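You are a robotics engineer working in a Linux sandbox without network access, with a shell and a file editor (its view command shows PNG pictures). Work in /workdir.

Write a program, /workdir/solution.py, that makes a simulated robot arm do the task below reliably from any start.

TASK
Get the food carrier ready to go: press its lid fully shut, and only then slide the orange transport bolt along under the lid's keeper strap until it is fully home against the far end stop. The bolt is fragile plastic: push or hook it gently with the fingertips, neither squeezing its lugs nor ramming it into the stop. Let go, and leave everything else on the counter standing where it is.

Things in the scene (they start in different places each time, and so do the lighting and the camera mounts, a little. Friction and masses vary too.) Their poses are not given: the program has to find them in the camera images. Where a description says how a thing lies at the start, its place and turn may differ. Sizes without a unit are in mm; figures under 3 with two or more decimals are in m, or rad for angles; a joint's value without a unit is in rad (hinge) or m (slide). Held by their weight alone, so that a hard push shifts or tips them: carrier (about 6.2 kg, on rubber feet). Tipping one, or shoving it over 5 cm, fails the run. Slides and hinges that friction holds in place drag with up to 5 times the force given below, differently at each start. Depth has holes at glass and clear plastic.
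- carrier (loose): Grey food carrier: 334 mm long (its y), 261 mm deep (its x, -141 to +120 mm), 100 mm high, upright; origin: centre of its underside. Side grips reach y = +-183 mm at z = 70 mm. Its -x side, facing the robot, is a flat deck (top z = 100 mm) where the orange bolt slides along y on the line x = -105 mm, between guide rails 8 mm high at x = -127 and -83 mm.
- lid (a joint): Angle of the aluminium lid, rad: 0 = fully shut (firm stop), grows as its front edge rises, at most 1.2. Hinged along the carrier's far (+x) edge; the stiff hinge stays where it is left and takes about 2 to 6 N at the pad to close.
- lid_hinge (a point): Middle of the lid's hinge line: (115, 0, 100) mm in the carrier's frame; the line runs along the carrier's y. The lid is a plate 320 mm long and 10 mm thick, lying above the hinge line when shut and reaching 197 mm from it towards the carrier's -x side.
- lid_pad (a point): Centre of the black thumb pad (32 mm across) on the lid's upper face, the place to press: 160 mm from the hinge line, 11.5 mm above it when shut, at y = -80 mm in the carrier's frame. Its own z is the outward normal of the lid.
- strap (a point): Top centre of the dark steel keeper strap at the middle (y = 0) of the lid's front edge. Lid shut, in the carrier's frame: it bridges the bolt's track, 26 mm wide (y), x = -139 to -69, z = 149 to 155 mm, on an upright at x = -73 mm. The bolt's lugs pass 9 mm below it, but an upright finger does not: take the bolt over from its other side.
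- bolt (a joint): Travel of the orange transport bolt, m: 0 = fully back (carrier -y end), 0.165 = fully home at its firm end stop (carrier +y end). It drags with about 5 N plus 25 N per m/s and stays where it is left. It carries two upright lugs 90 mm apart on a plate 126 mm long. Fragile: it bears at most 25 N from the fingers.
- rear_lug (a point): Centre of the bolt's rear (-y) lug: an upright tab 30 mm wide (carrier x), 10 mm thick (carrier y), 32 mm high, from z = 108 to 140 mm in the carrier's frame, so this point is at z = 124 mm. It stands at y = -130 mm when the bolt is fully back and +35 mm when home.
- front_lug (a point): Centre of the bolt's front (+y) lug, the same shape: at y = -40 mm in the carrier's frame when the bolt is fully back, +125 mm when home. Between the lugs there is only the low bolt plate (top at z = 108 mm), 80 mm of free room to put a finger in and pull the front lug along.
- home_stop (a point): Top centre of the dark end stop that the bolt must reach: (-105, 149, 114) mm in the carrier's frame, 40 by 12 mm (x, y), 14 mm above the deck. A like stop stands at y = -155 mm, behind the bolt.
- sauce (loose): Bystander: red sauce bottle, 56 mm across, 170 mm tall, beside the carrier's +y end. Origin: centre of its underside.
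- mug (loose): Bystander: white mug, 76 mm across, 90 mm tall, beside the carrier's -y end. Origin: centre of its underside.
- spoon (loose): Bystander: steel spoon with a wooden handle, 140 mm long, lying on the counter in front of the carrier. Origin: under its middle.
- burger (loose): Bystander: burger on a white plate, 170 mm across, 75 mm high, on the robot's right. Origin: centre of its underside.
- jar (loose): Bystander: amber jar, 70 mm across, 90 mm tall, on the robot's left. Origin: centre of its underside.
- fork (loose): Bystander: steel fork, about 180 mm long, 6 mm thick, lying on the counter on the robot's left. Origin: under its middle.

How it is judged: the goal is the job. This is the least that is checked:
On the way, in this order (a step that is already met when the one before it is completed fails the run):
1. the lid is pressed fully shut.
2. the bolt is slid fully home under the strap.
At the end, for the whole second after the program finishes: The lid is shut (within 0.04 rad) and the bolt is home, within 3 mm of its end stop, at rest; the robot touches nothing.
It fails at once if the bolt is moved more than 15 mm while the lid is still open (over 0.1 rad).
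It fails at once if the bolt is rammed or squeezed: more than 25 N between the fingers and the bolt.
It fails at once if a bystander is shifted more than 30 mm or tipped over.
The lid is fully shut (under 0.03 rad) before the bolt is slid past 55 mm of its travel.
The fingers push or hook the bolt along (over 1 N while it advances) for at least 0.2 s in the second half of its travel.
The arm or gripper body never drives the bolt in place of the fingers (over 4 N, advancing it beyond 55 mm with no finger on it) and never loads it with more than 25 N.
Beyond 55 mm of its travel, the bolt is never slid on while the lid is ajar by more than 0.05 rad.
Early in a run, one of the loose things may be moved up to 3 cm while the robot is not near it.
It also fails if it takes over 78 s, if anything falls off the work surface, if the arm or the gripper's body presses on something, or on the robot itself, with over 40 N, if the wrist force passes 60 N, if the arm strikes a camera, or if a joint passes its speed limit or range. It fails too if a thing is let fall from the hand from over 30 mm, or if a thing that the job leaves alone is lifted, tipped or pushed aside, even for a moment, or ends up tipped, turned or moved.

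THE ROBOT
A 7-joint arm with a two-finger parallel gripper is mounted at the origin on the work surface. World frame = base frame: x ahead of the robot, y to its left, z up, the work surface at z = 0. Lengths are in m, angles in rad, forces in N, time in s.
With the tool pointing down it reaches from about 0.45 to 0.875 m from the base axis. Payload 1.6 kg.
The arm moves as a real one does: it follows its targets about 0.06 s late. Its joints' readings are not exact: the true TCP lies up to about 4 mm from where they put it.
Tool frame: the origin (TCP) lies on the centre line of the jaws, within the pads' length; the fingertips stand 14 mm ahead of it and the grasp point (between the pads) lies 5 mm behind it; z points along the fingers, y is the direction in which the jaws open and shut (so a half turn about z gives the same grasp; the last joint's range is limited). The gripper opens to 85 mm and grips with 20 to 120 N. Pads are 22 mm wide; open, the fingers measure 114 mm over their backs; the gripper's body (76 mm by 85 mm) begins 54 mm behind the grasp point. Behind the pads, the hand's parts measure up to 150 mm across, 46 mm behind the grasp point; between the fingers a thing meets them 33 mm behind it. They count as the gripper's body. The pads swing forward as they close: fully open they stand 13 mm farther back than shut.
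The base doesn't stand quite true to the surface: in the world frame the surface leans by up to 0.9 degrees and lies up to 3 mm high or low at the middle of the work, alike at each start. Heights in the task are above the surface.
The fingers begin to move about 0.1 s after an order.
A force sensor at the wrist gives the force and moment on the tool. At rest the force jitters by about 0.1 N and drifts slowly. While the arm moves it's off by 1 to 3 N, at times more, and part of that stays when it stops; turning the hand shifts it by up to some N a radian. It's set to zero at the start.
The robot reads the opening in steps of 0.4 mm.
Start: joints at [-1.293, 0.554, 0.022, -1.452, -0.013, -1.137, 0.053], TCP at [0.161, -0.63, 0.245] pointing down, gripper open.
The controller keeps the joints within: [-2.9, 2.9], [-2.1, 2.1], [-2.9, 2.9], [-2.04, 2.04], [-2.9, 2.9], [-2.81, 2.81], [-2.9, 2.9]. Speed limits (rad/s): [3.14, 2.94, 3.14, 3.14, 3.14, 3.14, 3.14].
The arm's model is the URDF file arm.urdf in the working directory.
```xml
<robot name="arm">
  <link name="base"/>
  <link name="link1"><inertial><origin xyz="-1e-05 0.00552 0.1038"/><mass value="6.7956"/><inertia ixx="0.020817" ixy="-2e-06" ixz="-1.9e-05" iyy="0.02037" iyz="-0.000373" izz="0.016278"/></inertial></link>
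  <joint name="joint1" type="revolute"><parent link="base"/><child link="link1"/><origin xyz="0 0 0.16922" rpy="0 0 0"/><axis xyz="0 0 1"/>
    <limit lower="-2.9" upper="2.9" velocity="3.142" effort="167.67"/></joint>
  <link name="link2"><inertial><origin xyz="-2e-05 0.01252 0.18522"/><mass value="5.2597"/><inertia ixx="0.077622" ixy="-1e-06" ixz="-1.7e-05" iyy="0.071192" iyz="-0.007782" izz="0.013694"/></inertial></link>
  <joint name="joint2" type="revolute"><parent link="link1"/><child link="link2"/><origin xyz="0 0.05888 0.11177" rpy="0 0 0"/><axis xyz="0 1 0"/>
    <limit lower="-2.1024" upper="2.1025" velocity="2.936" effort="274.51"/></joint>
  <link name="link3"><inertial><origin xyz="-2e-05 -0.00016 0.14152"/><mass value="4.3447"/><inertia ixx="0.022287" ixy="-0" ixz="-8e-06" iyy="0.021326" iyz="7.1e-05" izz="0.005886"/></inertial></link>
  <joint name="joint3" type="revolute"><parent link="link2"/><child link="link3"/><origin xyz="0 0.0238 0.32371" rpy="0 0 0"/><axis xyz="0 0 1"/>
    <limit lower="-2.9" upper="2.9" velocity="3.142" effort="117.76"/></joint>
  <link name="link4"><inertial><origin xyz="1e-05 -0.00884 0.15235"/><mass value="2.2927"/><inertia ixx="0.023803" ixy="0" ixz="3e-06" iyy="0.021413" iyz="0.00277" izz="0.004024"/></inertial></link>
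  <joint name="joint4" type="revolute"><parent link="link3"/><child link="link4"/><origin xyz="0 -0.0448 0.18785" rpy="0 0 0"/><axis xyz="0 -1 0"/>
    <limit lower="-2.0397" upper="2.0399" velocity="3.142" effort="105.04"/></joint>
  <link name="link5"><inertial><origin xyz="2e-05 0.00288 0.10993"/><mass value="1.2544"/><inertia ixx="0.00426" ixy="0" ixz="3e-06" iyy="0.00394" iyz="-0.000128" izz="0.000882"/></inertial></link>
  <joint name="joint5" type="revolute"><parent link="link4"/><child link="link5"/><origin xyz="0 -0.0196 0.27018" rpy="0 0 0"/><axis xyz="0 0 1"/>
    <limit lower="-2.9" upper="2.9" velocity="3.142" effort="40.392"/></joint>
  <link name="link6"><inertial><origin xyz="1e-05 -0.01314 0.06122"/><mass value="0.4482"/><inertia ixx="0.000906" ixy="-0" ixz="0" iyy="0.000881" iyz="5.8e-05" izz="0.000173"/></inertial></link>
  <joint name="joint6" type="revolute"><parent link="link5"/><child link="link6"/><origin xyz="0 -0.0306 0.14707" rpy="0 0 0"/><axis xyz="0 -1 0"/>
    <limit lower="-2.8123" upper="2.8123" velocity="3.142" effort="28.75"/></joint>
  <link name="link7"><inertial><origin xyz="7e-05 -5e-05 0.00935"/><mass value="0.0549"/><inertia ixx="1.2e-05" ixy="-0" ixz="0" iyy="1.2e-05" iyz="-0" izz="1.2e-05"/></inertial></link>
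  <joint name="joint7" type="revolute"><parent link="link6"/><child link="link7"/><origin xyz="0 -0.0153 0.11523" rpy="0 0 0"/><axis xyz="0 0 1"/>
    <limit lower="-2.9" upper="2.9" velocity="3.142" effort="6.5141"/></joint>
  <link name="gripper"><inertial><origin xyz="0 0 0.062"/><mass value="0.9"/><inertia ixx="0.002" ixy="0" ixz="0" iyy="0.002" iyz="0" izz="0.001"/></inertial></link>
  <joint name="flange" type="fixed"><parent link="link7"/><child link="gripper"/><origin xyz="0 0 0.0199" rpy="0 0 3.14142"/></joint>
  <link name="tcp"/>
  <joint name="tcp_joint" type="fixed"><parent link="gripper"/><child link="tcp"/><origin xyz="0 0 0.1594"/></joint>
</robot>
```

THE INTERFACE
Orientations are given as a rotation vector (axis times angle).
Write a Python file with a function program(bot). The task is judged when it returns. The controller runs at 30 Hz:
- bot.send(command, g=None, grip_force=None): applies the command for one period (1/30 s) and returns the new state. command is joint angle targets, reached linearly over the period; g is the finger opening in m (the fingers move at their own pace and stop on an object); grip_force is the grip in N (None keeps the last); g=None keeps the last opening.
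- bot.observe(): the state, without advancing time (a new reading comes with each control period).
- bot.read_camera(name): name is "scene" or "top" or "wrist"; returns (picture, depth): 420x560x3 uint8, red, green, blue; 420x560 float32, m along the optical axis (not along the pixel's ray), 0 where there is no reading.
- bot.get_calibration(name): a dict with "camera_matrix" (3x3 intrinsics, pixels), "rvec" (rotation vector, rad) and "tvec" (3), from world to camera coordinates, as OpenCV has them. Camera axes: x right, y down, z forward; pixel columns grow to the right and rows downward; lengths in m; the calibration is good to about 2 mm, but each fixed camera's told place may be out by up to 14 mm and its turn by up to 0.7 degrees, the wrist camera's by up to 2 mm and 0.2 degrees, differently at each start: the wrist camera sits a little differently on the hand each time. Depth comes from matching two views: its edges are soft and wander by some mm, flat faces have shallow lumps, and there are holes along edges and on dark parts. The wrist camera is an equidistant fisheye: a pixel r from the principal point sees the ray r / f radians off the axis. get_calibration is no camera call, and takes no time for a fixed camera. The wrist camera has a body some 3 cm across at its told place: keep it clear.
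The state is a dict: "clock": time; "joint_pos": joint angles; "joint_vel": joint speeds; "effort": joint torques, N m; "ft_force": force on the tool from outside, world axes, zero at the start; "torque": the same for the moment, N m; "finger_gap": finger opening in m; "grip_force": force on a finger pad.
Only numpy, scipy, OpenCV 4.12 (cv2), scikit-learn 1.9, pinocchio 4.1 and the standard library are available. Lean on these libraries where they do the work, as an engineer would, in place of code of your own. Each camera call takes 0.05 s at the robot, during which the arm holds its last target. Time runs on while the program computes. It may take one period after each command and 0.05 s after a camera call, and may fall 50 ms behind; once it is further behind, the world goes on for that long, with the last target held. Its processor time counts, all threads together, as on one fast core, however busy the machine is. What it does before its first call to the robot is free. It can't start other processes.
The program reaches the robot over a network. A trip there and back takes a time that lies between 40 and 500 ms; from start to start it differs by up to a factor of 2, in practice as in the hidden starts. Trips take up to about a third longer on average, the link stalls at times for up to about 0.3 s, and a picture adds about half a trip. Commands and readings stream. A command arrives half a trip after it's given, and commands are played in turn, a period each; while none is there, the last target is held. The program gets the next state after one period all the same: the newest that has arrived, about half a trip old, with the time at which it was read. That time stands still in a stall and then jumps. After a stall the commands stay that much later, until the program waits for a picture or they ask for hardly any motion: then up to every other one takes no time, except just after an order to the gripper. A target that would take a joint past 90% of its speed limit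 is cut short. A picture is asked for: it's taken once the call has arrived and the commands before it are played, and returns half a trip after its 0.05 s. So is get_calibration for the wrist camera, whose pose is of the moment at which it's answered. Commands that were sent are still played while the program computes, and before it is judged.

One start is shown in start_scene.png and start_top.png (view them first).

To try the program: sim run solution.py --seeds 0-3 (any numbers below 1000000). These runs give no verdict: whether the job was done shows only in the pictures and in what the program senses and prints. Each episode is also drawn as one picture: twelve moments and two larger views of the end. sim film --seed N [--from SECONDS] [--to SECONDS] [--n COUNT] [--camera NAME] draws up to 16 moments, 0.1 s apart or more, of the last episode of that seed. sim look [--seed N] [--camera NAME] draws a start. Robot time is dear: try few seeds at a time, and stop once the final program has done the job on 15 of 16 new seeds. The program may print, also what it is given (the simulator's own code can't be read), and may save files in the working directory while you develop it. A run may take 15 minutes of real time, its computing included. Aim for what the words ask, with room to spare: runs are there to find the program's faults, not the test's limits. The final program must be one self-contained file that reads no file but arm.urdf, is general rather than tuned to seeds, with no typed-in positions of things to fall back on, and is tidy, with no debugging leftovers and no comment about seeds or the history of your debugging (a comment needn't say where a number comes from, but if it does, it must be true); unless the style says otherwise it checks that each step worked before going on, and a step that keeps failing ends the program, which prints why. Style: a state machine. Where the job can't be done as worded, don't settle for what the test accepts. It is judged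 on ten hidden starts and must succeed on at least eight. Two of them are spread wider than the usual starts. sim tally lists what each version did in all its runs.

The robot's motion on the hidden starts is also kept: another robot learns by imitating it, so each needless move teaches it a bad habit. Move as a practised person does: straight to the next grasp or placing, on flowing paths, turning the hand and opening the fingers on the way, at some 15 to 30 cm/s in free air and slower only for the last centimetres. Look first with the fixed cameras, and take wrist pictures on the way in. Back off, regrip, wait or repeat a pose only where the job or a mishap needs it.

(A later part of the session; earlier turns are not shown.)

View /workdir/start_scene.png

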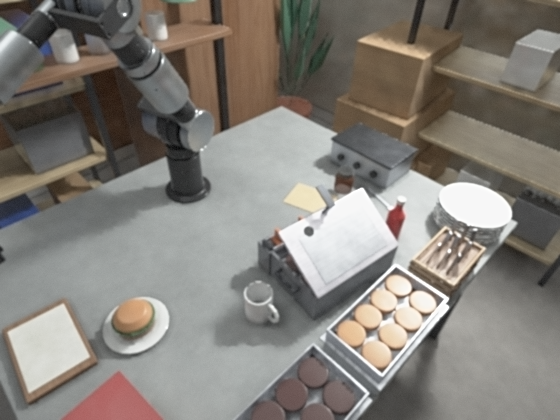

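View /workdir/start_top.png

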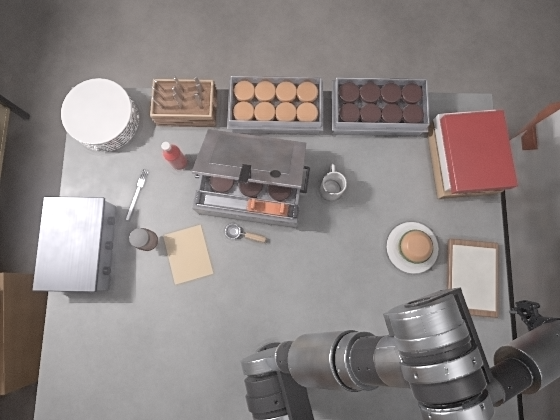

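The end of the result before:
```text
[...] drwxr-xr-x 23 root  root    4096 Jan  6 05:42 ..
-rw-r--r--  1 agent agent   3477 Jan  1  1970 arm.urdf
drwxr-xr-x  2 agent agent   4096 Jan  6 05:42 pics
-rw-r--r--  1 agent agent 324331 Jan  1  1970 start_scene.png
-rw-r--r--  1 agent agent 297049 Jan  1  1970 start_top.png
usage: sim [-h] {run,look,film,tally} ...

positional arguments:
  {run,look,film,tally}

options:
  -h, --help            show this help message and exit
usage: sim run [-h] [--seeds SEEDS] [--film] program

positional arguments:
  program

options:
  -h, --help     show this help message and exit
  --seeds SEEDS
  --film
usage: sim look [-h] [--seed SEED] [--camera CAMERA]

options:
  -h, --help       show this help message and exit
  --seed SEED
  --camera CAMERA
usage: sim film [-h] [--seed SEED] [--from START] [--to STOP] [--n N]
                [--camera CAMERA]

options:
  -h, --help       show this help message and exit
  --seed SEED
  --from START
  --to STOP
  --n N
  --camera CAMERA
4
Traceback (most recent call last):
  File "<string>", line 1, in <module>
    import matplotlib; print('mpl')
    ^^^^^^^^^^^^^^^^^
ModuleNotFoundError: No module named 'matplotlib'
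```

```bash
cd /workdir; mkdir -p data; cat > grab.py <<'E'
import numpy as np, time, pickle, os
def program(bot):
    out={}
    s=bot.observe(); print(s)
    for n in ("top","scene","wrist"):
        rgb,d=bot.read_camera(n); c=bot.get_calibration(n)
        out[n]=(rgb,d,c); print(n,bot.observe()["clock"],c)
    out["s"]=s
    pickle.dump(out,open("data/g_%d.pkl"%(time.time()*1000),"wb"))
E
time sim run grab.py --seeds 0-7; ls data pics
```

```text
seed 0: ran (1.72 s)
  peaks (forces smoothed over 0.04 s; joint_speed as a share of its limit): {'wrist_N': 0.02, 'joint_speed': 0.0}
  printed:
    {'clock': 0.0, 'joint_pos': array([-1.29281608,  0.55371558,  0.02246897, -1.45153774, -0.01292436,
           -1.13657577,  0.05280671]), 'joint_vel': array([-0.00189922, -0.0008841 , -0.00178929,  0.00029572,  0.00079125,
            0.00250306,  0.0003514 ]), 'effort': array([ 2.35576961e-01, -4.57263709e+01, -1.57698817e+00,  1.42300214e+01,
           -5.27736395e-01, -2.92926315e-02,  2.83741240e-02]), 'ft_force': array([0., 0., 0.]), 'torque': array([-0.00267821, -0.00173237, -0.00402846]), 'grip_force': 0.0, 'finger_gap': 0.08541}
    top 0.0917 {'camera_matrix': array([[399.73902587,   0.        , 278.64126218],
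           [  0.        , 399.73902587, 213.62424592],
           [  0.        ,   0.        ,   1.        ]]), 'rvec': array([ 2.11539352, -2.1421584 ,  0.19955861]), 'tvec': array([0.00994463, 0.51914163, 1.23374754])}
    scene 0.2083 {'camera_matrix': array([[385.2172935 ,   0.        , 275.6310089 ],
           [  0.        , 385.2172935 , 210.64320605],
           [  0.        ,   0.        ,   1.        ]]), 'rvec': array([ 2.20293584,  0.85756073, -0.37140486]), 'tvec': array([-0.36354894, -0.07747389,  1.45835624])}
    wrist 0.4 {'camera_matrix': array([[325.1922621 ,   0.        , 280.58725734],
           [  0.        , 325.1922621 , 213.72602303],
           [  0.        ,   0.        ,   1.        ]]), 'rvec': array([-0.38264235,  3.04546491,  0.46250349]), 'tvec': array([0.01348929, 0.58090772, 0.57229141])}
seed 1: ran (1.73 s)
  peaks (forces smoothed over 0.04 s; joint_speed as a share of its limit): {'wrist_N': 0.02, 'joint_speed': 0.0}
  printed:
    {'clock': 0.0, 'joint_pos': array([-1.29281159,  0.5537197 ,  0.02246271, -1.45154221, -0.01292309,
           -1.1365639 ,  0.05279784]), 'joint_vel': array([-0.00160824, -0.00014511,  0.00200715,  0.00201716,  0.00104103,
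            0.00099264,  0.00092149]), 'effort': array([ 2.39709446e-01, -4.56956213e+01, -1.56220571e+00,  1.42666253e+01,
           -5.00345032e-01, -1.74826269e-02,  2.78926678e-02]), 'ft_force': array([0., 0., 0.]), 'torque': array([ 0.00397532, -0.00909536,  0.00269095]), 'grip_force': 0.0, 'finger_gap': 0.08541}
    top 0.0917 {'camera_matrix': array([[399.73902587,   0.        , 278.64126218],
           [  0.        , 399.73902587, 213.62424592],
           [  0.        ,   0.        ,   1.        ]]), 'rvec': array([ 2.09778645, -2.14062827,  0.19728377]), 'tvec': array([0.0394131 , 0.50557378, 1.24861947])}
    scene 0.2333 {'camera_matrix': array([[385.2172935 ,   0.        , 275.6310089 ],
           [  0.        , 385.2172935 , 210.64320605],
           [  0.        ,   0.        ,   1.        ]]), 'rvec': array([ 2.17504888,  0.83409366, -0.36696291]), 'tvec': array([-0.37764989, -0.07563427,  1.43726849])}
    wrist 0.4083 {'camera_matrix': array([[325.1922621 ,   0.        , 280.58725734],
           [  0.        , 325.1922621 , 213.72602303],
           [  0.        ,   0.        ,   1.        ]]), 'rvec': array([-0.38264225,  3.04546493,  0.46250275]), 'tvec': array([0.01348899, 0.58090824, 0.57229043])}
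seed 2: ran (1.82 s)
  peaks (forces smoothed over 0.04 s; joint_speed as a share of its limit): {'wrist_N': 0.02, 'joint_speed': 0.0}
  printed:
    {'clock': 0.0, 'joint_pos': array([-1.29280555,  0.55371985,  0.0224656 , -1.45153816, -0.01292797,
           -1.1365603 ,  0.05280083]), 'joint_vel': array([ 1.33108422e-03,  6.48830449e-04,  1.05119089e-03, -1.15495830e-03,
            7.95387220e-04, -2.26914735e-05,  3.06386110e-04]), 'effort': array([ 2.35022226e-01, -4.57238460e+01, -1.60816343e+00,  1.42296860e+01,
           -5.19312211e-01, -2.72056993e-02, -4.88644089e-03]), 'ft_force': array([0., 0., 0.]), 'torque': array([ 0.00100117,  0.00522318, -0.00284474]), 'grip_force': 0.0, 'finger_gap': 0.08541}
    top 0.2083 {'camera_matrix': array([[399.73902587,   0.        , 278.64126218],
           [  0.        , 399.73902587, 213.62424592],
           [  0.        ,   0.        ,   1.        ]]), 'rvec': array([ 2.15149364, -2.11745991,  0.2317584 ]), 'tvec': array([-0.00364313,  0.52556543,  1.26028191])}
    scene 0.3333 {'camera_matrix': array([[385.2172935 ,   0.        , 275.6310089 ],
           [  0.        , 385.2172935 , 210.64320605],
           [  0.        ,   0.        ,   1.        ]]), 'rvec': array([ 2.20804355,  0.85977822, -0.39158249]), 'tvec': array([-0.36222746, -0.09570217,  1.45013289])}
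    wrist 0.5 {'camera_matrix': array([[325.1922621 ,   0.        , 280.58725734],
           [  0.        , 325.1922621 , 213.72602303],
           [  0.        ,   0.        ,   1.        ]]), 'rvec': array([-0.38264283,  3.04546577,  0.46249925]), 'tvec': array([0.01348593, 0.5809105 , 0.57229101])}
seed 3: ran (1.68 s)
  peaks (forces smoothed over 0.04 s; joint_speed as a share of its limit): {'wrist_N': 0.02, 'joint_speed': 0.0}
  printed:
    {'clock': 0.0, 'joint_pos': array([-1.2928099 ,  0.55371904,  0.02246112, -1.45153867, -0.01291705,
           -1.13656627,  0.05280225]), 'joint_vel': array([ 2.92396277e-04,  1.04155620e-03, -5.33994954e-04, -6.91652471e-04,
           -1.68668500e-04, -1.72854144e-03,  4.68909438e-05]), 'effort': array([ 2.66241096e-01, -4.57107148e+01, -1.59210940e+00,  1.42016038e+01,
           -5.20111645e-01, -9.35785393e-03,  3.43102430e-02]), 'ft_force': array([0., 0., 0.]), 'torque': array([-0.00264575, -0.00367807, -0.00562441]), 'grip_force': 0.0, 'finger_gap': 0.08541}
    top 0.0917 {'camera_matrix': array([[399.73902587,   0.        , 278.64126218],
           [  0.        , 399.73902587, 213.62424592],
           [  0.        ,   0.        ,   1.        ]]), 'rvec': array([ 2.1652334 , -2.11492311,  0.16554768]), 'tvec': array([0.01423094, 0.49475461, 1.2741064 ])}
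    scene 0.2 {'camera_matrix': array([[385.2172935 ,   0.        , 275.6310089 ],
           [  0.        , 385.2172935 , 210.64320605],
           [  0.        ,   0.        ,   1.        ]]), 'rvec': array([ 2.20726567,  0.86801266, -0.38238489]), 'tvec': array([-0.3585035 , -0.11044378,  1.45778445])}
    wrist 0.3667 {'camera_matrix': array([[325.1922621 ,   0.        , 280.58725734],
           [  0.        , 325.1922621 , 213.72602303],
           [  0.        ,   0.        ,   1.        ]]), 'rvec': array([-0.38264212,  3.04546396,  0.4625059 ]), 'tvec': array([0.01348795, 0.58090732, 0.5722906 ])}
seed 4: ran (1.83 s)
  peaks (forces smoothed over 0.04 s; joint_speed as a share of its limit): {'wrist_N': 0.02, 'joint_speed': 0.0}
  printed:
    {'clock': 0.0, 'joint_pos': array([-1.29281053,  0.55371988,  0.02246433, -1.45153507, -0.01292216,
           -1.13656657,  0.05279251]), 'joint_vel': array([-4.84676633e-04, -9.43635127e-04, -1.05483870e-03,  7.65022398e-04,
            5.94509690e-04, -9.16398777e-04,  4.17316216e-05]), 'effort': array([ 2.46057258e-01, -4.57487318e+01, -1.60334631e+00,  1.42353251e+01,
           -5.34100024e-01,  1.32755366e-02, -1.23355301e-02]), 'ft_force': array([0., 0., 0.]), 'torque': array([ 0.01044688, -0.00750339,  0.01121875]), 'grip_force': 0.0, 'finger_gap': 0.08541}
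    top 0.1167 {'camera_matrix': array([[399.73902587,   0.        , 278.64126218],
           [  0.        , 399.73902587, 213.62424592],
           [  0.        ,   0.        ,   1.        ]]), 'rvec': array([ 2.21222777, -2.0217042 ,  0.19937017]), 'tvec': array([-0.01853481,  0.5101449 ,  1.24751845])}
    scene 0.2667 {'camera_matrix': array([[385.2172935 ,   0.        , 275.6310089 ],
           [  0.        , 385.2172935 , 210.64320605],
           [  0.        ,   0.        ,   1.        ]]), 'rvec': array([ 2.18051212,  0.8668324 , -0.40573349]), 'tvec': array([-0.35272486, -0.0531325 ,  1.45556192])}
    wrist 0.5 {'camera_matrix': array([[325.1922621 ,   0.        , 280.58725734],
           [  0.        , 325.1922621 , 213.72602303],
           [  0.        ,   0.        ,   1.        ]]), 'rvec': array([-0.38264231,  3.04546609,  0.4624986 ]), 'tvec': array([0.01349009, 0.58090961, 0.57229012])}
seed 5: ran (1.86 s)
  peaks (forces smoothed over 0.04 s; joint_speed as a share of its limit): {'wrist_N': 0.02, 'joint_speed': 0.0}
  printed:
    {'clock': 0.0, 'joint_pos': array([-1.29280956,  0.55371513,  0.02246316, -1.45154551, -0.0129213 ,
           -1.13657221,  0.05279115]), 'joint_vel': array([-0.00088535, -0.00182388,  0.0004638 ,  0.0002647 ,  0.00070844,
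           -0.00302749, -0.00111197]), 'effort': array([ 2.58882843e-01, -4.57562003e+01, -1.57516380e+00,  1.41874499e+01,
           -5.39648864e-01, -3.48423150e-02,  4.09225750e-02]), 'ft_force': array([0., 0., 0.]), 'torque': array([-0.00088288,  0.00236319,  0.00378822]), 'grip_force': 0.0, 'finger_gap': 0.08541}
    top 0.0917 {'camera_matrix': array([[399.73902587,   0.        , 278.64126218],
           [  0.        , 399.73902587, 213.62424592],
           [  0.        ,   0.        ,   1.        ]]), 'rvec': array([ 2.1162345 , -2.1579741 ,  0.21533262]), 'tvec': array([0.01462597, 0.5039915 , 1.24226597])}
    scene 0.375 {'camera_matrix': array([[385.2172935 ,   0.        , 275.6310089 ],
           [  0.        , 385.2172935 , 210.64320605],
           [  0.        ,   0.        ,   1.        ]]), 'rvec': array([ 2.19355838,  0.86122957, -0.36602214]), 'tvec': array([-0.37063911, -0.09212813,  1.45430799])}
    wrist 0.5333 {'camera_matrix': array([[325.1922621 ,   0.        , 280.58725734],
           [  0.        , 325.1922621 , 213.72602303],
           [  0.        ,   0.        ,   1.        ]]), 'rvec': array([-0.38264307,  3.04546625,  0.46249754]), 'tvec': array([0.01348602, 0.58091114, 0.5722913 ])}
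seed 6: ran (1.77 s)
  peaks (forces smoothed over 0.04 s; joint_speed as a share of its limit): {'wrist_N': 0.02, 'joint_speed': 0.0}
  printed:
    {'clock': 0.0, 'joint_pos': array([-1.29281648,  0.55371439,  0.022463  , -1.45154059, -0.01292947,
           -1.13656108,  0.05279891]), 'joint_vel': array([ 0.00022183, -0.00109941, -0.0007763 ,  0.00091221,  0.00023634,
           -0.00103797,  0.00023018]), 'effort': array([ 2.72134420e-01, -4.56972148e+01, -1.57567588e+00,  1.42355376e+01,
           -5.53236333e-01, -1.14438589e-02,  6.42388970e-03]), 'ft_force': array([0., 0., 0.]), 'torque': array([0.00459604, 0.00167255, 0.00213167]), 'grip_force': 0.0, 'finger_gap': 0.08541}
    top 0.1 {'camera_matrix': array([[399.73902587,   0.        , 278.64126218],
           [  0.        , 399.73902587, 213.62424592],
           [  0.        ,   0.        ,   1.        ]]), 'rvec': array([ 2.15535644, -2.11968095,  0.19080601]), 'tvec': array([-0.00821077,  0.51585196,  1.25100449])}
    scene 0.2667 {'camera_matrix': array([[385.2172935 ,   0.        , 275.6310089 ],
           [  0.        , 385.2172935 , 210.64320605],
           [  0.        ,   0.        ,   1.        ]]), 'rvec': array([ 2.196962  ,  0.85457642, -0.36756493]), 'tvec': array([-0.37330473, -0.07704255,  1.45241001])}
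    wrist 0.4417 {'camera_matrix': array([[325.1922621 ,   0.        , 280.58725734],
           [  0.        , 325.1922621 , 213.72602303],
           [  0.        ,   0.        ,   1.        ]]), 'rvec': array([-0.3826423 ,  3.04546548,  0.46250092]), 'tvec': array([0.013489  , 0.58090901, 0.57229032])}
seed 7: ran (1.68 s)
  peaks (forces smoothed over 0.04 s; joint_speed as a share of its limit): {'wrist_N': 0.02, 'joint_speed': 0.0}
  printed:
    {'clock': 0.0, 'joint_pos': array([-1.29281484,  0.55372004,  0.02246205, -1.45154724, -0.01292212,
           -1.13657076,  0.05279868]), 'joint_vel': array([ 0.00018073,  0.00011468,  0.00149166, -0.00084469,  0.0005646 ,
            0.00026069, -0.00070343]), 'effort': array([ 2.98672110e-01, -4.57451679e+01, -1.62681723e+00,  1.42639931e+01,
           -5.36360908e-01, -6.23515962e-02,  3.06341553e-02]), 'ft_force': array([0., 0., 0.]), 'torque': array([-0.00561026,  0.00375711,  0.01017825]), 'grip_force': 0.0, 'finger_gap': 0.08541}
    top 0.0917 {'camera_matrix': array([[399.73902587,   0.        , 278.64126218],
           [  0.        , 399.73902587, 213.62424592],
           [  0.        ,   0.        ,   1.        ]]), 'rvec': array([ 2.14380709, -2.07586492,  0.20154504]), 'tvec': array([0.01394648, 0.51287189, 1.23017643])}
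    scene 0.2083 {'camera_matrix': array([[385.2172935 ,   0.        , 275.6310089 ],
           [  0.        , 385.2172935 , 210.64320605],
           [  0.        ,   0.        ,   1.        ]]), 'rvec': array([ 2.20946726,  0.79586164, -0.38688973]), 'tvec': array([-0.37072745, -0.06924844,  1.42716281])}
    wrist 0.3667 {'camera_matrix': array([[325.1922621 ,   0.        , 280.58725734],
           [  0.        , 325.1922621 , 213.72602303],
           [  0.        ,   0.        ,   1.        ]]), 'rvec': array([-0.38264245,  3.04546424,  0.46250574]), 'tvec': array([0.01349007, 0.5809071 , 0.57228851])}
8 run
data:
g_1799214150362.pkl
g_1799214150400.pkl
g_1799214150488.pkl
g_1799214150545.pkl
g_1799214154989.pkl
g_1799214155108.pkl
g_1799214155181.pkl
g_1799214155297.pkl

pics:

real	0m10.141s
user	0m0.033s
sys	0m0.004s
```

```bash
cd /workdir; cat > v.py <<'E'
import pickle,glob,cv2,numpy as np
fs=sorted(glob.glob('data/g_*'))
T=[];D=[]
for f in fs:
    o=pickle.load(open(f,'rb'))
    rgb,d,c=o['top']
    T.append(cv2.resize(rgb[90:290,130:390,::-1],None,fx=2,fy=2,interpolation=cv2.INTER_CUBIC))
    R=cv2.Rodrigues(c['rvec'])[0];K=c['camera_matrix']
    v,u=np.mgrid[:420,:560]
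    P=(np.dstack([(u-K[0,2])/K[0,0]*d,(v-K[1,2])/K[1,1]*d,d])-c['tvec'])@R
    z=cv2.applyColorMap(np.clip((P[...,2]+.02)/.32*255,0,255).astype('u1'),cv2.COLORMAP_TURBO); z[d==0]=0
    D.append(cv2.resize(z[90:290,130:390],None,fx=2,fy=2,interpolation=cv2.INTER_NEAREST))
    print(-R.T@c['tvec'])
g=lambda L:np.vstack([np.hstack(L[:4]),np.hstack(L[4:8])])
cv2.imwrite('a.png',np.vstack([g(T),g(D)]))
w=o['wrist'];cv2.imwrite('w.png',cv2.resize(np.hstack([w[0][...,::-1],cv2.applyColorMap(np.clip(w[1]/.6*255,0,255).astype('u1'),cv2.COLORMAP_TURBO)]),None,fx=1.5,fy=1.5))
import pinocchio as pin
m=pin.buildModelFromUrdf('arm.urdf');da=m.createData();pin.framesForwardKinematics(m,da,o['s']['joint_pos']);M=da.oMf[m.getFrameId('tcp')];print(M)
c=w[2];R=cv2.Rodrigues(c['rvec'])[0];print(M.inverse()*pin.SE3(R,c['tvec']).inverse())
c=o['scene'][2];R=cv2.Rodrigues(c['rvec'])[0];print(-R.T@c['tvec'])
E
python3 v.py
```

View /workdir/a.png

View /workdir/w.png

```text
[0.26073399 0.02547501 1.32195977]
[0.27925489 0.03864918 1.33606352]
[0.28805262 0.01183603 1.30714403]
[0.29134939 0.02234649 1.33527073]
[0.29845904 0.01069991 1.31984492]
[0.26343012 0.01121032 1.3218822 ]
[0.27478512 0.03467516 1.3117686 ]
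[0.25544231 0.01177619 1.30811952]
  R =
    0.247307    -0.968937   5.4888e-05
   -0.968937    -0.247307  0.000122082
-0.000104716 -8.33748e-05           -1
  p =  0.160737 -0.629797  0.245237

  R =
9.13989e-05    -0.95494   -0.296798
          1 3.43734e-05 0.000197354
-0.00017826   -0.296798     0.95494
  p =  0.0746251 -0.0136119  -0.128782

[ 1.0121945  -0.57726308  0.90623258]
```

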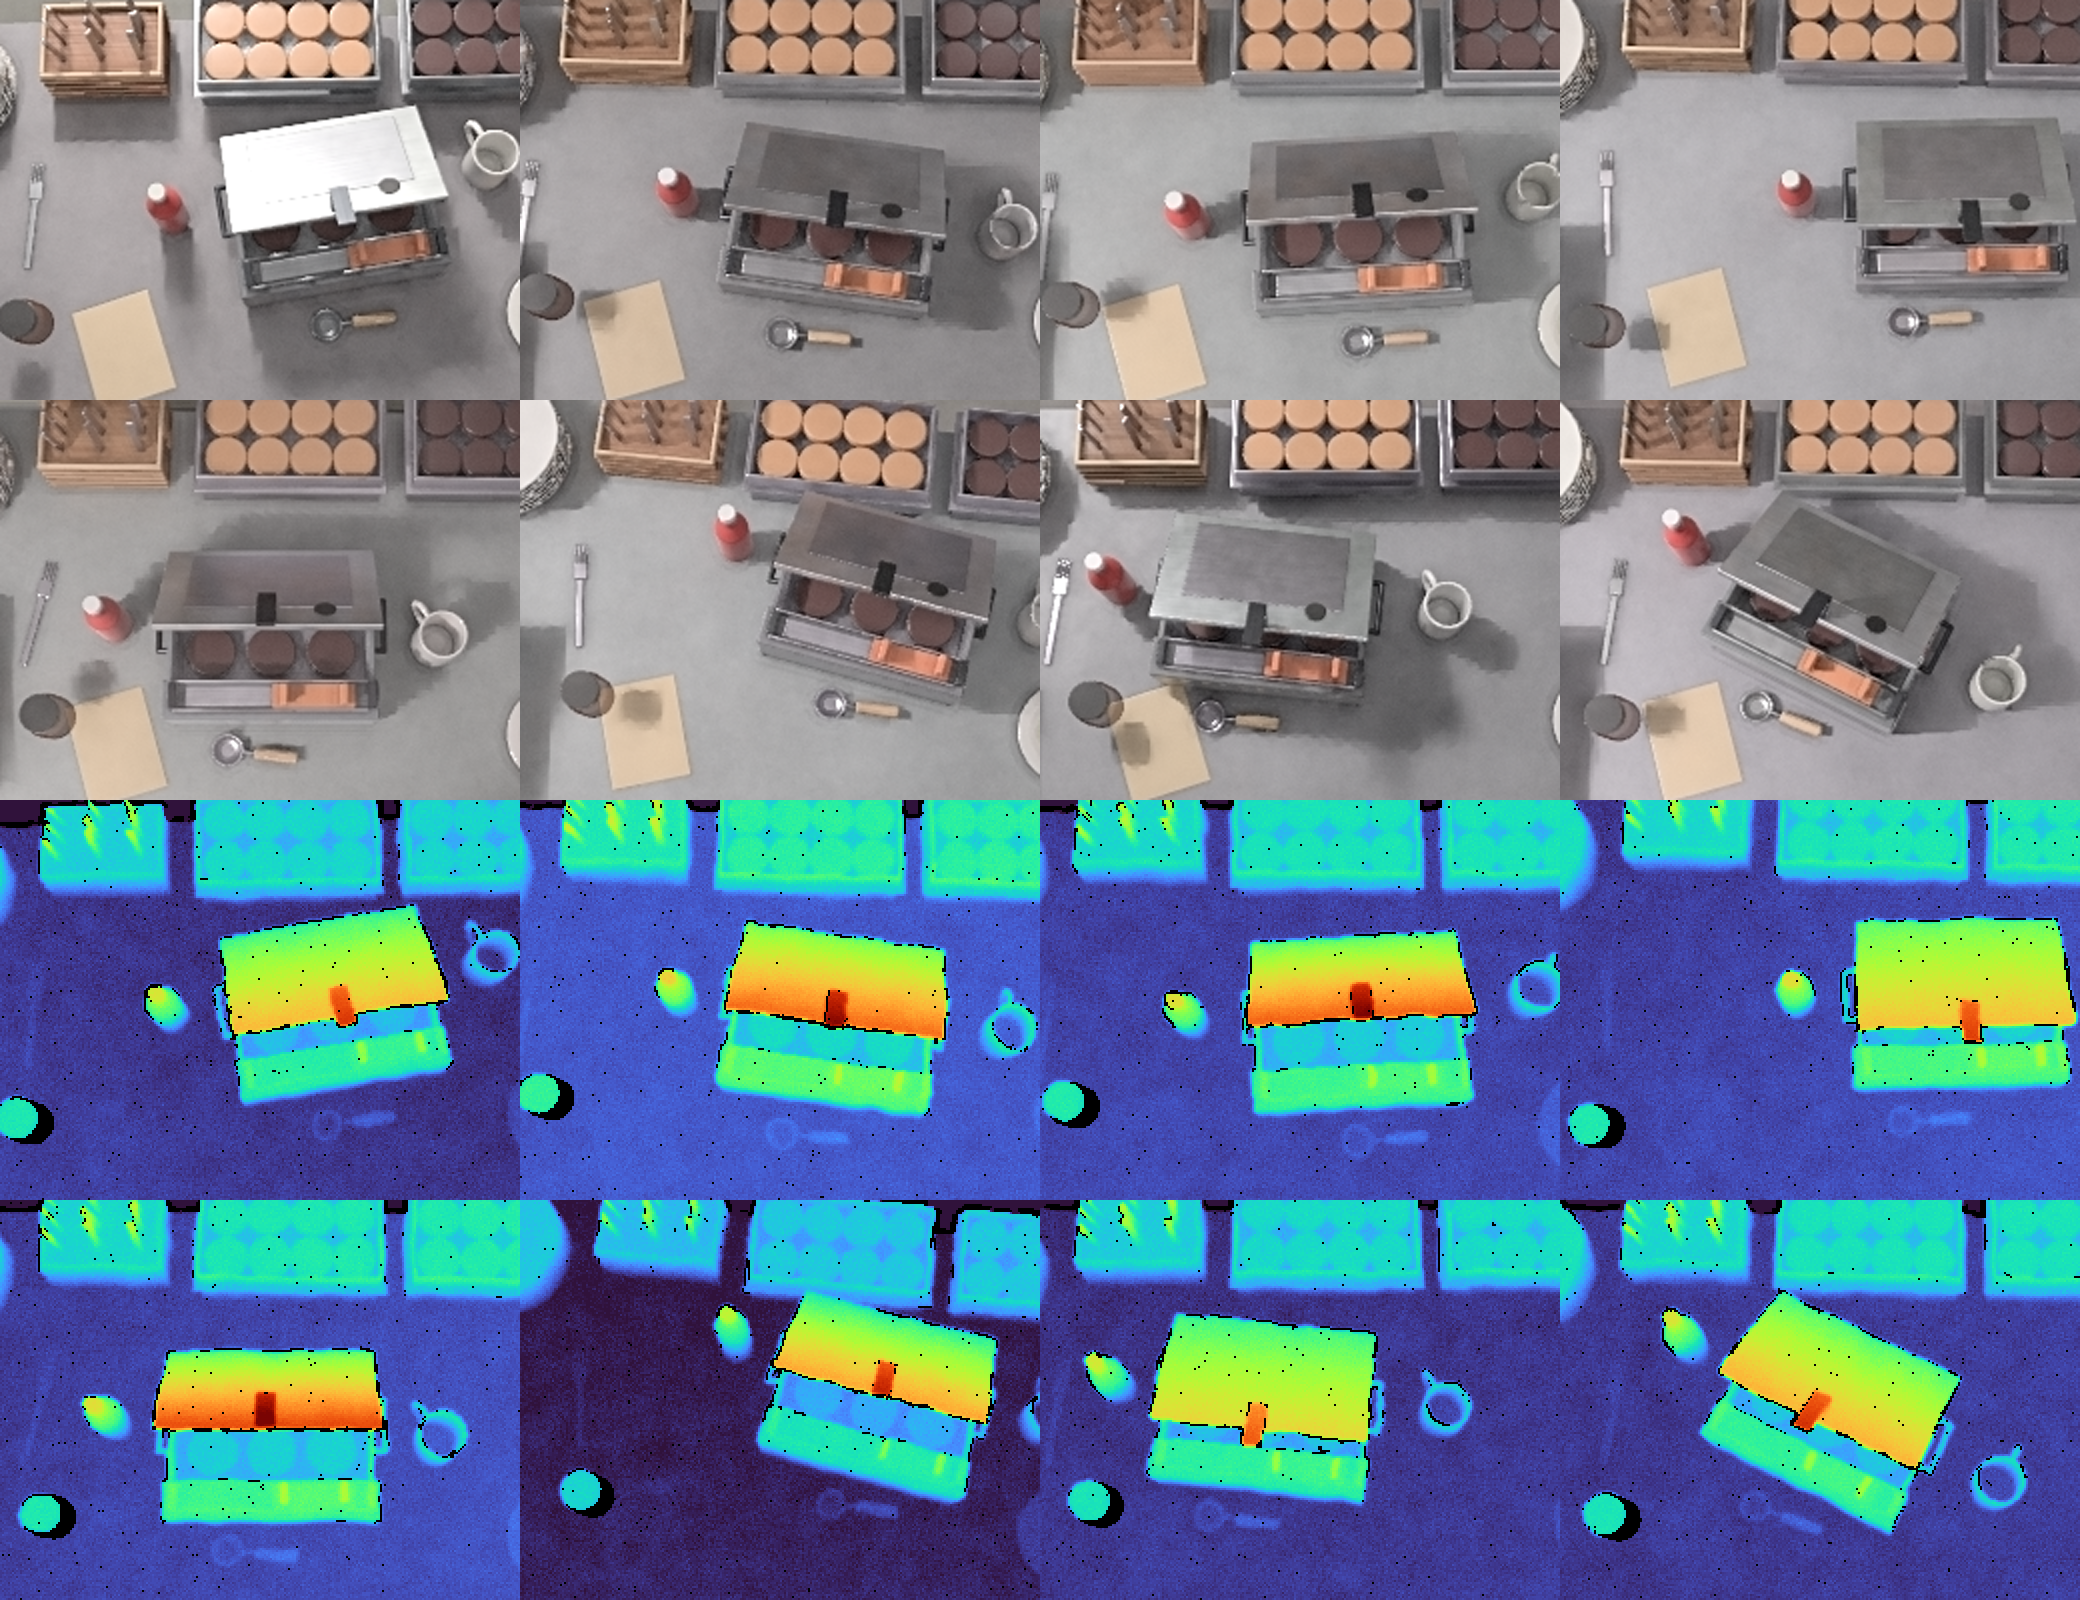

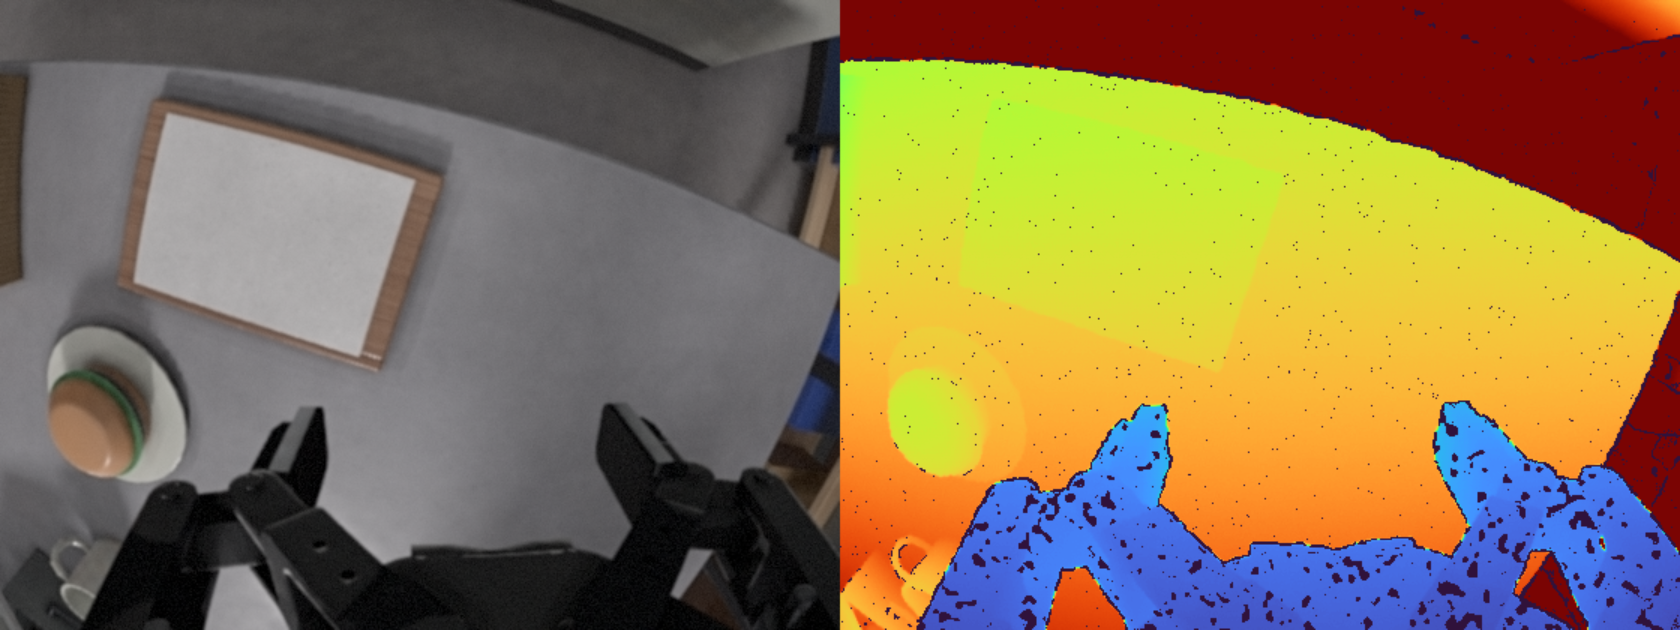

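```bash
cd /workdir; cat > v2.py <<'E'
import pickle,glob,cv2,numpy as np
fs=sorted(glob.glob('data/g_*'))
for f in fs:
    o=pickle.load(open(f,'rb'))
    rgb,d,c=o['top']
    R=cv2.Rodrigues(c['rvec'])[0];K=c['camera_matrix']
    v,u=np.mgrid[:420,:560]
    P=(np.dstack([(u-K[0,2])/K[0,0]*d,(v-K[1,2])/K[1,1]*d,d])-c['tvec'])@R
    m=(d>0)&(abs(P[...,2])<.04)&(P[...,0]>.3)&(P[...,0]<.85)&(abs(P[...,1])<.5)
    Q=P[m];A=np.c_[Q[:,0]-.65,Q[:,1],np.ones(len(Q))];k=np.ones(len(Q),bool)
    for t in(.015,.008,.005,.005):
        w=np.linalg.lstsq(A[k],Q[k,2],rcond=None)[0];k=abs(A@w-Q[:,2])<t
    h=P[...,2]-(w[0]*(P[...,0]-.65)+w[1]*P[...,1]+w[2])
    print('plane',w.round(4),(A@w-Q[:,2])[k].std())
    hsv=cv2.cvtColor(rgb,cv2.COLOR_RGB2HSV)
    mk=(hsv[...,0]>3)&(hsv[...,0]<20)&(hsv[...,1]>80)&(hsv[...,2]>80)&(d>0)&(h>.05)
    n,l,st,_=cv2.connectedComponentsWithStats(mk.astype('u1'))
    for i in range(1,n):
        if st[i,4]>150 and abs(P[l==i][:,1].mean())<.3: print('  ',st[i,4],P[l==i].mean(0).round(3),np.percentile(h[l==i],[10,50,90]).round(3),np.percentile(hsv[l==i],[10,50,90],axis=0).T.tolist())
E
python3 v2.py
```

```text
plane [-0.0091  0.0067 -0.0061] 0.0024145764945135207
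   661 [ 0.85  -0.044  0.076] [0.079 0.085 0.089] [[11.0, 12.0, 12.0], [81.0, 85.0, 97.0], [144.0, 237.0, 243.0]]
   442 [ 0.488 -0.113  0.108] [0.105 0.109 0.134] [[8.0, 8.0, 8.0], [88.0, 109.5, 124.0], [125.0, 148.0, 164.90000000000003]]
plane [-0.0022 -0.0005  0.0116] 0.0023850762891069206
   2296 [0.876 0.024 0.096] [0.08  0.085 0.089] [[11.0, 12.0, 12.0], [85.0, 95.0, 99.0], [152.0, 203.0, 208.0]]
   470 [ 0.461 -0.069  0.123] [0.104 0.108 0.128] [[8.0, 9.0, 9.0], [86.9, 109.5, 132.0], [124.0, 176.0, 213.0]]
plane [-0.0098 -0.0001  0.0014] 0.002386919539623413
   2412 [0.874 0.02  0.084] [0.08  0.086 0.089] [[12.0, 12.0, 12.0], [87.0, 96.0, 100.0], [161.0, 207.0, 213.0]]
   305 [0.831 0.3   0.068] [0.054 0.069 0.082] [[11.0, 11.0, 12.0], [84.0, 87.0, 101.0], [117.0, 162.0, 173.60000000000002]]
   459 [ 0.46  -0.091  0.116] [0.105 0.109 0.132] [[8.0, 9.0, 9.0], [87.0, 108.0, 126.0], [146.0, 199.0, 228.0]]
plane [-0.0087 -0.011   0.0042] 0.00241430176655939
   2425 [0.869 0.012 0.087] [0.08  0.085 0.089] [[11.0, 12.0, 12.0], [86.0, 95.0, 99.0], [134.4, 205.0, 211.0]]
   490 [ 0.469 -0.209  0.12 ] [0.104 0.108 0.131] [[7.0, 8.0, 9.0], [87.0, 109.0, 127.0], [130.0, 192.0, 218.10000000000002]]
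plane [-0.005  -0.0116  0.0043] 0.002378651777170926
   2337 [0.86  0.021 0.088] [0.08  0.086 0.09 ] [[11.0, 12.0, 12.0], [84.0, 92.0, 96.0], [137.0, 192.0, 196.0]]
   411 [ 0.431 -0.024  0.119] [0.105 0.109 0.132] [[8.0, 9.0, 9.0], [87.0, 105.0, 119.0], [145.0, 204.0, 217.0]]
plane [-0.01   -0.0015 -0.0154] 0.002416101994749217
   2283 [0.858 0.018 0.067] [0.079 0.085 0.089] [[11.0, 12.0, 12.0], [86.0, 96.0, 99.0], [156.0, 212.0, 217.0]]
   481 [ 0.495 -0.12   0.098] [0.105 0.109 0.129] [[6.0, 7.0, 8.0], [87.0, 108.0, 127.0], [140.0, 197.0, 229.0]]
plane [-0.007  -0.0021 -0.0044] 0.002401301471802917
   164 [0.891 0.249 0.08 ] [0.076 0.08  0.114] [[9.0, 11.0, 13.0], [82.0, 90.0, 106.0], [88.0, 122.5, 150.40000000000003]]
   2165 [0.863 0.014 0.078] [0.079 0.085 0.089] [[11.0, 12.0, 12.0], [84.0, 91.0, 96.0], [149.0, 215.0, 223.0]]
   301 [0.842 0.293 0.082] [0.076 0.081 0.118] [[9.0, 11.0, 12.0], [82.0, 89.0, 106.0], [94.0, 125.0, 152.0]]
   476 [0.463 0.055 0.108] [0.104 0.108 0.128] [[6.0, 7.0, 8.0], [88.0, 112.0, 130.5], [121.0, 146.0, 202.0]]
plane [ 0.0022 -0.0038 -0.0012] 0.0024049355439297437
   2234 [0.866 0.024 0.084] [0.081 0.086 0.09 ] [[11.0, 12.0, 12.0], [84.0, 91.0, 96.0], [155.0, 208.0, 212.0]]
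   485 [0.454 0.057 0.111] [0.105 0.109 0.129] [[8.0, 9.0, 9.0], [86.0, 106.0, 132.60000000000002], [127.4, 213.0, 234.0]]
```

```bash
cd /workdir; cat > base.py <<'E'
import cv2
import numpy as np
import pinocchio as pin
from scipy.interpolate import BSpline
from scipy.spatial.transform import Rotation

DT=1/30
MODEL=pin.buildModelFromUrdf("arm.urdf");DATA=MODEL.createData();TCP=MODEL.getFrameId("tcp")
TIP=pin.SE3(np.eye(3),np.array([0,0,.014]))
DOWN=np.array([[0,1,0],[1,0,0],[0,0,-1.]])
def fk(q):
    pin.framesForwardKinematics(MODEL,DATA,q); return DATA.oMf[TCP]*TIP
def hand(p):
    return pin.SE3(Rotation.from_euler("ZY",p[3:5]).as_matrix()@DOWN,np.array(p[:3]))
def ik(p,q):
    goal=hand(p)*TIP.inverse(); q=q.copy()
    for _ in range(20):
        J=pin.computeFrameJacobian(MODEL,DATA,q,TCP,pin.LOCAL)
        e=pin.log6((fk(q)*TIP.inverse()).actInv(goal)).vector
        if np.abs(e).max()<1e-6: break
        J[:,2]=0
        q+=J.T@np.linalg.solve(J@J.T+1e-6*np.eye(6),e)
    return q
def cloud(depth,K,T,fish):
    v,u=np.mgrid[:420,:560]
    x=(u-K[0,2])/K[0,0];y=(v-K[1,2])/K[1,1]
    if fish:
        r=np.hypot(x,y)+1e-9;s=np.tan(r)/r;x=x*s;y=y*s
    return np.dstack([x*depth,y*depth,depth])@T.rotation.T+T.translation
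def campose(c): return pin.SE3(cv2.Rodrigues(np.array(c['rvec']))[0],np.array(c['tvec'])).inverse()
def coarse(rgb,d,c):
    P=cloud(d,c['camera_matrix'],campose(c),False)
    m=(d>0)&(abs(P[...,2])<.04)&(P[...,0]>.3)&(P[...,0]<.85)&(abs(P[...,1])<.5)
    Q=P[m][::7];A=np.c_[Q[:,:2],np.ones(len(Q))];k=np.ones(len(Q),bool)
    for t in(.015,.008,.005,.005):
        w=np.linalg.lstsq(A[k],Q[k,2],rcond=None)[0];k=abs(A@w-Q[:,2])<t
    h=P[...,2]-(P[...,:2]@w[:2]+w[2])
    hsv=cv2.cvtColor(rgb,cv2.COLOR_RGB2HSV)
    mk=(hsv[...,0]>3)&(hsv[...,0]<20)&(hsv[...,1]>80)&(hsv[...,2]>60)&(d>0)&(h>.098)&(h<.15)&(P[...,0]>.25)
    n,l,st,_=cv2.connectedComponentsWithStats(mk.astype('u1'))
    B=P[l==1+st[1:,4].argmax()][:,:2];c0=B.mean(0);ax=np.linalg.svd(B-c0,full_matrices=False)[2][0];ax*=np.sign(ax[1])
    yaw=np.arctan2(-ax[0],ax[1]);R=pin.utils.rotate('z',yaw)
    o=np.r_[c0,0]-R@[-.105,-.085,0];o[2]=o[:2]@w[:2]+w[2]
    L=(P[d>0]-o)@R;L=L[(abs(L[:,1])<.12)&(L[:,0]>-.06)&(L[:,0]<.08)&(L[:,2]>.105)]
    return pin.SE3(R,o),np.median(np.arctan2(L[:,2]-.11,.115-L[:,0]))
E
cat > t1.py <<'E'
import pickle
exec(open('base.py').read())
E
cp base.py t1.py; cat >> t1.py <<'E'
import pickle,time
def program(bot):
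    out={}
    s=bot.observe();q=s['joint_pos'];cw=bot.get_calibration('wrist');he=fk(q).inverse()*campose(cw)
    rgb,d=bot.read_camera('top');c=bot.get_calibration('top');out['top']=(rgb,d,c)
    T,a=coarse(rgb,d,c);print(T,a)
    yaw=np.arctan2(T.rotation[1,0],T.rotation[0,0])
    M=fk(q);p=np.r_[M.translation,np.arctan2(-M.rotation[0,0],M.rotation[1,0]),0]
    out['w']=[]
    def go(g,t):
        nonlocal p,q
        n=int(t*30)
        for i in range(1,n+1):
            u=i/n;u=u**3*(10-15*u+6*u*u);q=ik(p+(g-p)*u,q);s=bot.send(q,g=0.,grip_force=20)
        p=g
        for i in range(4): bot.send(q)
        rgb,d=bot.read_camera('wrist');c=bot.get_calibration('wrist');s=bot.observe()
        print(q.round(2),s['ft_force'],s['finger_gap'],(fk(q)*he).translation-campose(c).translation,s['clock'])
        out['w'].append((rgb,d,c,q))
    pad=T*np.array([.115-.16*np.cos(a)+.0115*np.sin(a),-.08,.1+.16*np.sin(a)+.0115*np.cos(a)])
    go(np.r_[pad+[0,0,.09],yaw,.2],4)
    go(np.r_[T*np.array([-.105,-.16,.30]),yaw,.2],1.5)
    go(np.r_[T*np.array([-.105,-.16,.19]),yaw,.2],1.5)
    pickle.dump(out,open("data/h_%d.pkl"%(time.time()*1000),"wb"))
E
sim run t1.py --seeds 4-5
cat > v3.py <<'E'
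exec(open('base.py').read())
import pickle,glob
rows=[]
for f in sorted(glob.glob('data/h_*')):
    o=pickle.load(open(f,'rb'))
    rows.append(np.hstack([w[0][...,::-1] for w in o['w']]))
    Z=[]
    for rgb,d,c,q in o['w']:
        P=cloud(d,c['camera_matrix'],campose(c),True)
        z=cv2.applyColorMap(np.clip((P[...,2]+.0)/.3*255,0,255).astype('u1'),cv2.COLORMAP_TURBO); z[d==0]=0;Z.append(z)
    rows.append(np.hstack(Z))
cv2.imwrite('a.png',np.vstack(rows))
E
python3 v3.py
```

View /workdir/a.png

```text
seed 4: ran (9.73 s)
  peaks (forces smoothed over 0.04 s; joint_speed as a share of its limit): {'wrist_N': 1.58, 'joint_speed': 0.22}
  printed:
      R =
     0.985077  0.172116         0
    -0.172116  0.985077         0
            0         0         1
      p =   0.612726 -0.0548484 -0.0147987
     0.6277660218189056
    [-0.19  0.56  0.02 -1.34 -0.01 -1.44 -1.56] [ 0.64137367  0.22997677 -0.11003745] 0.0 [ 3.14438912e-05  6.49250727e-05 -7.36530395e-05] 4.6417
    [-0.33  0.39  0.02 -1.59 -0.04 -1.36 -1.69] [ 1.0990989   0.1670798  -0.14905517] 0.0 [-2.28080633e-05  1.16131699e-04  7.00916198e-05] 6.525
    [-0.33  0.5   0.02 -1.72 -0.04 -1.12 -1.68] [ 0.92764385  0.64946059 -0.09903261] 0.0 [ 9.11920212e-06  1.97730892e-04 -5.89670120e-05] 8.4
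seed 5: ran (9.46 s, 0.05 s of it while the program computed)
  peaks (forces smoothed over 0.04 s; joint_speed as a share of its limit): {'wrist_N': 0.41, 'joint_speed': 0.25}
  printed:
      R =
     0.992244  0.124302         0
    -0.124302  0.992244         0
            0         0         1
      p =    0.577044    0.125748 -0.00425243
     0.3904527704559797
    [ 0.1   0.45  0.02 -1.56  0.04 -1.32 -1.34] [ 0.10918042 -0.88037199  0.06032058] 0.0 [ 6.40056189e-05  1.81092818e-04 -1.25431969e-04] 4.5333
    [-0.02  0.26  0.02 -1.74  0.02 -1.34 -1.45] [ 0.61232756 -0.70422513 -0.09467317] 0.0 [-5.85168679e-05  3.27410028e-05  8.11420913e-05] 6.3417
    [-0.02  0.38  0.02 -1.88  0.02 -1.08 -1.45] [ 0.17912876 -0.57424724 -0.07413412] 0.0 [-8.00905453e-05  3.25036695e-04 -1.92712094e-05] 8.1333
seed 4 drawn, picture: /workdir/pics/film_10_4.png
seed 5 drawn, picture: /workdir/pics/film_10_5.png
2 run
```

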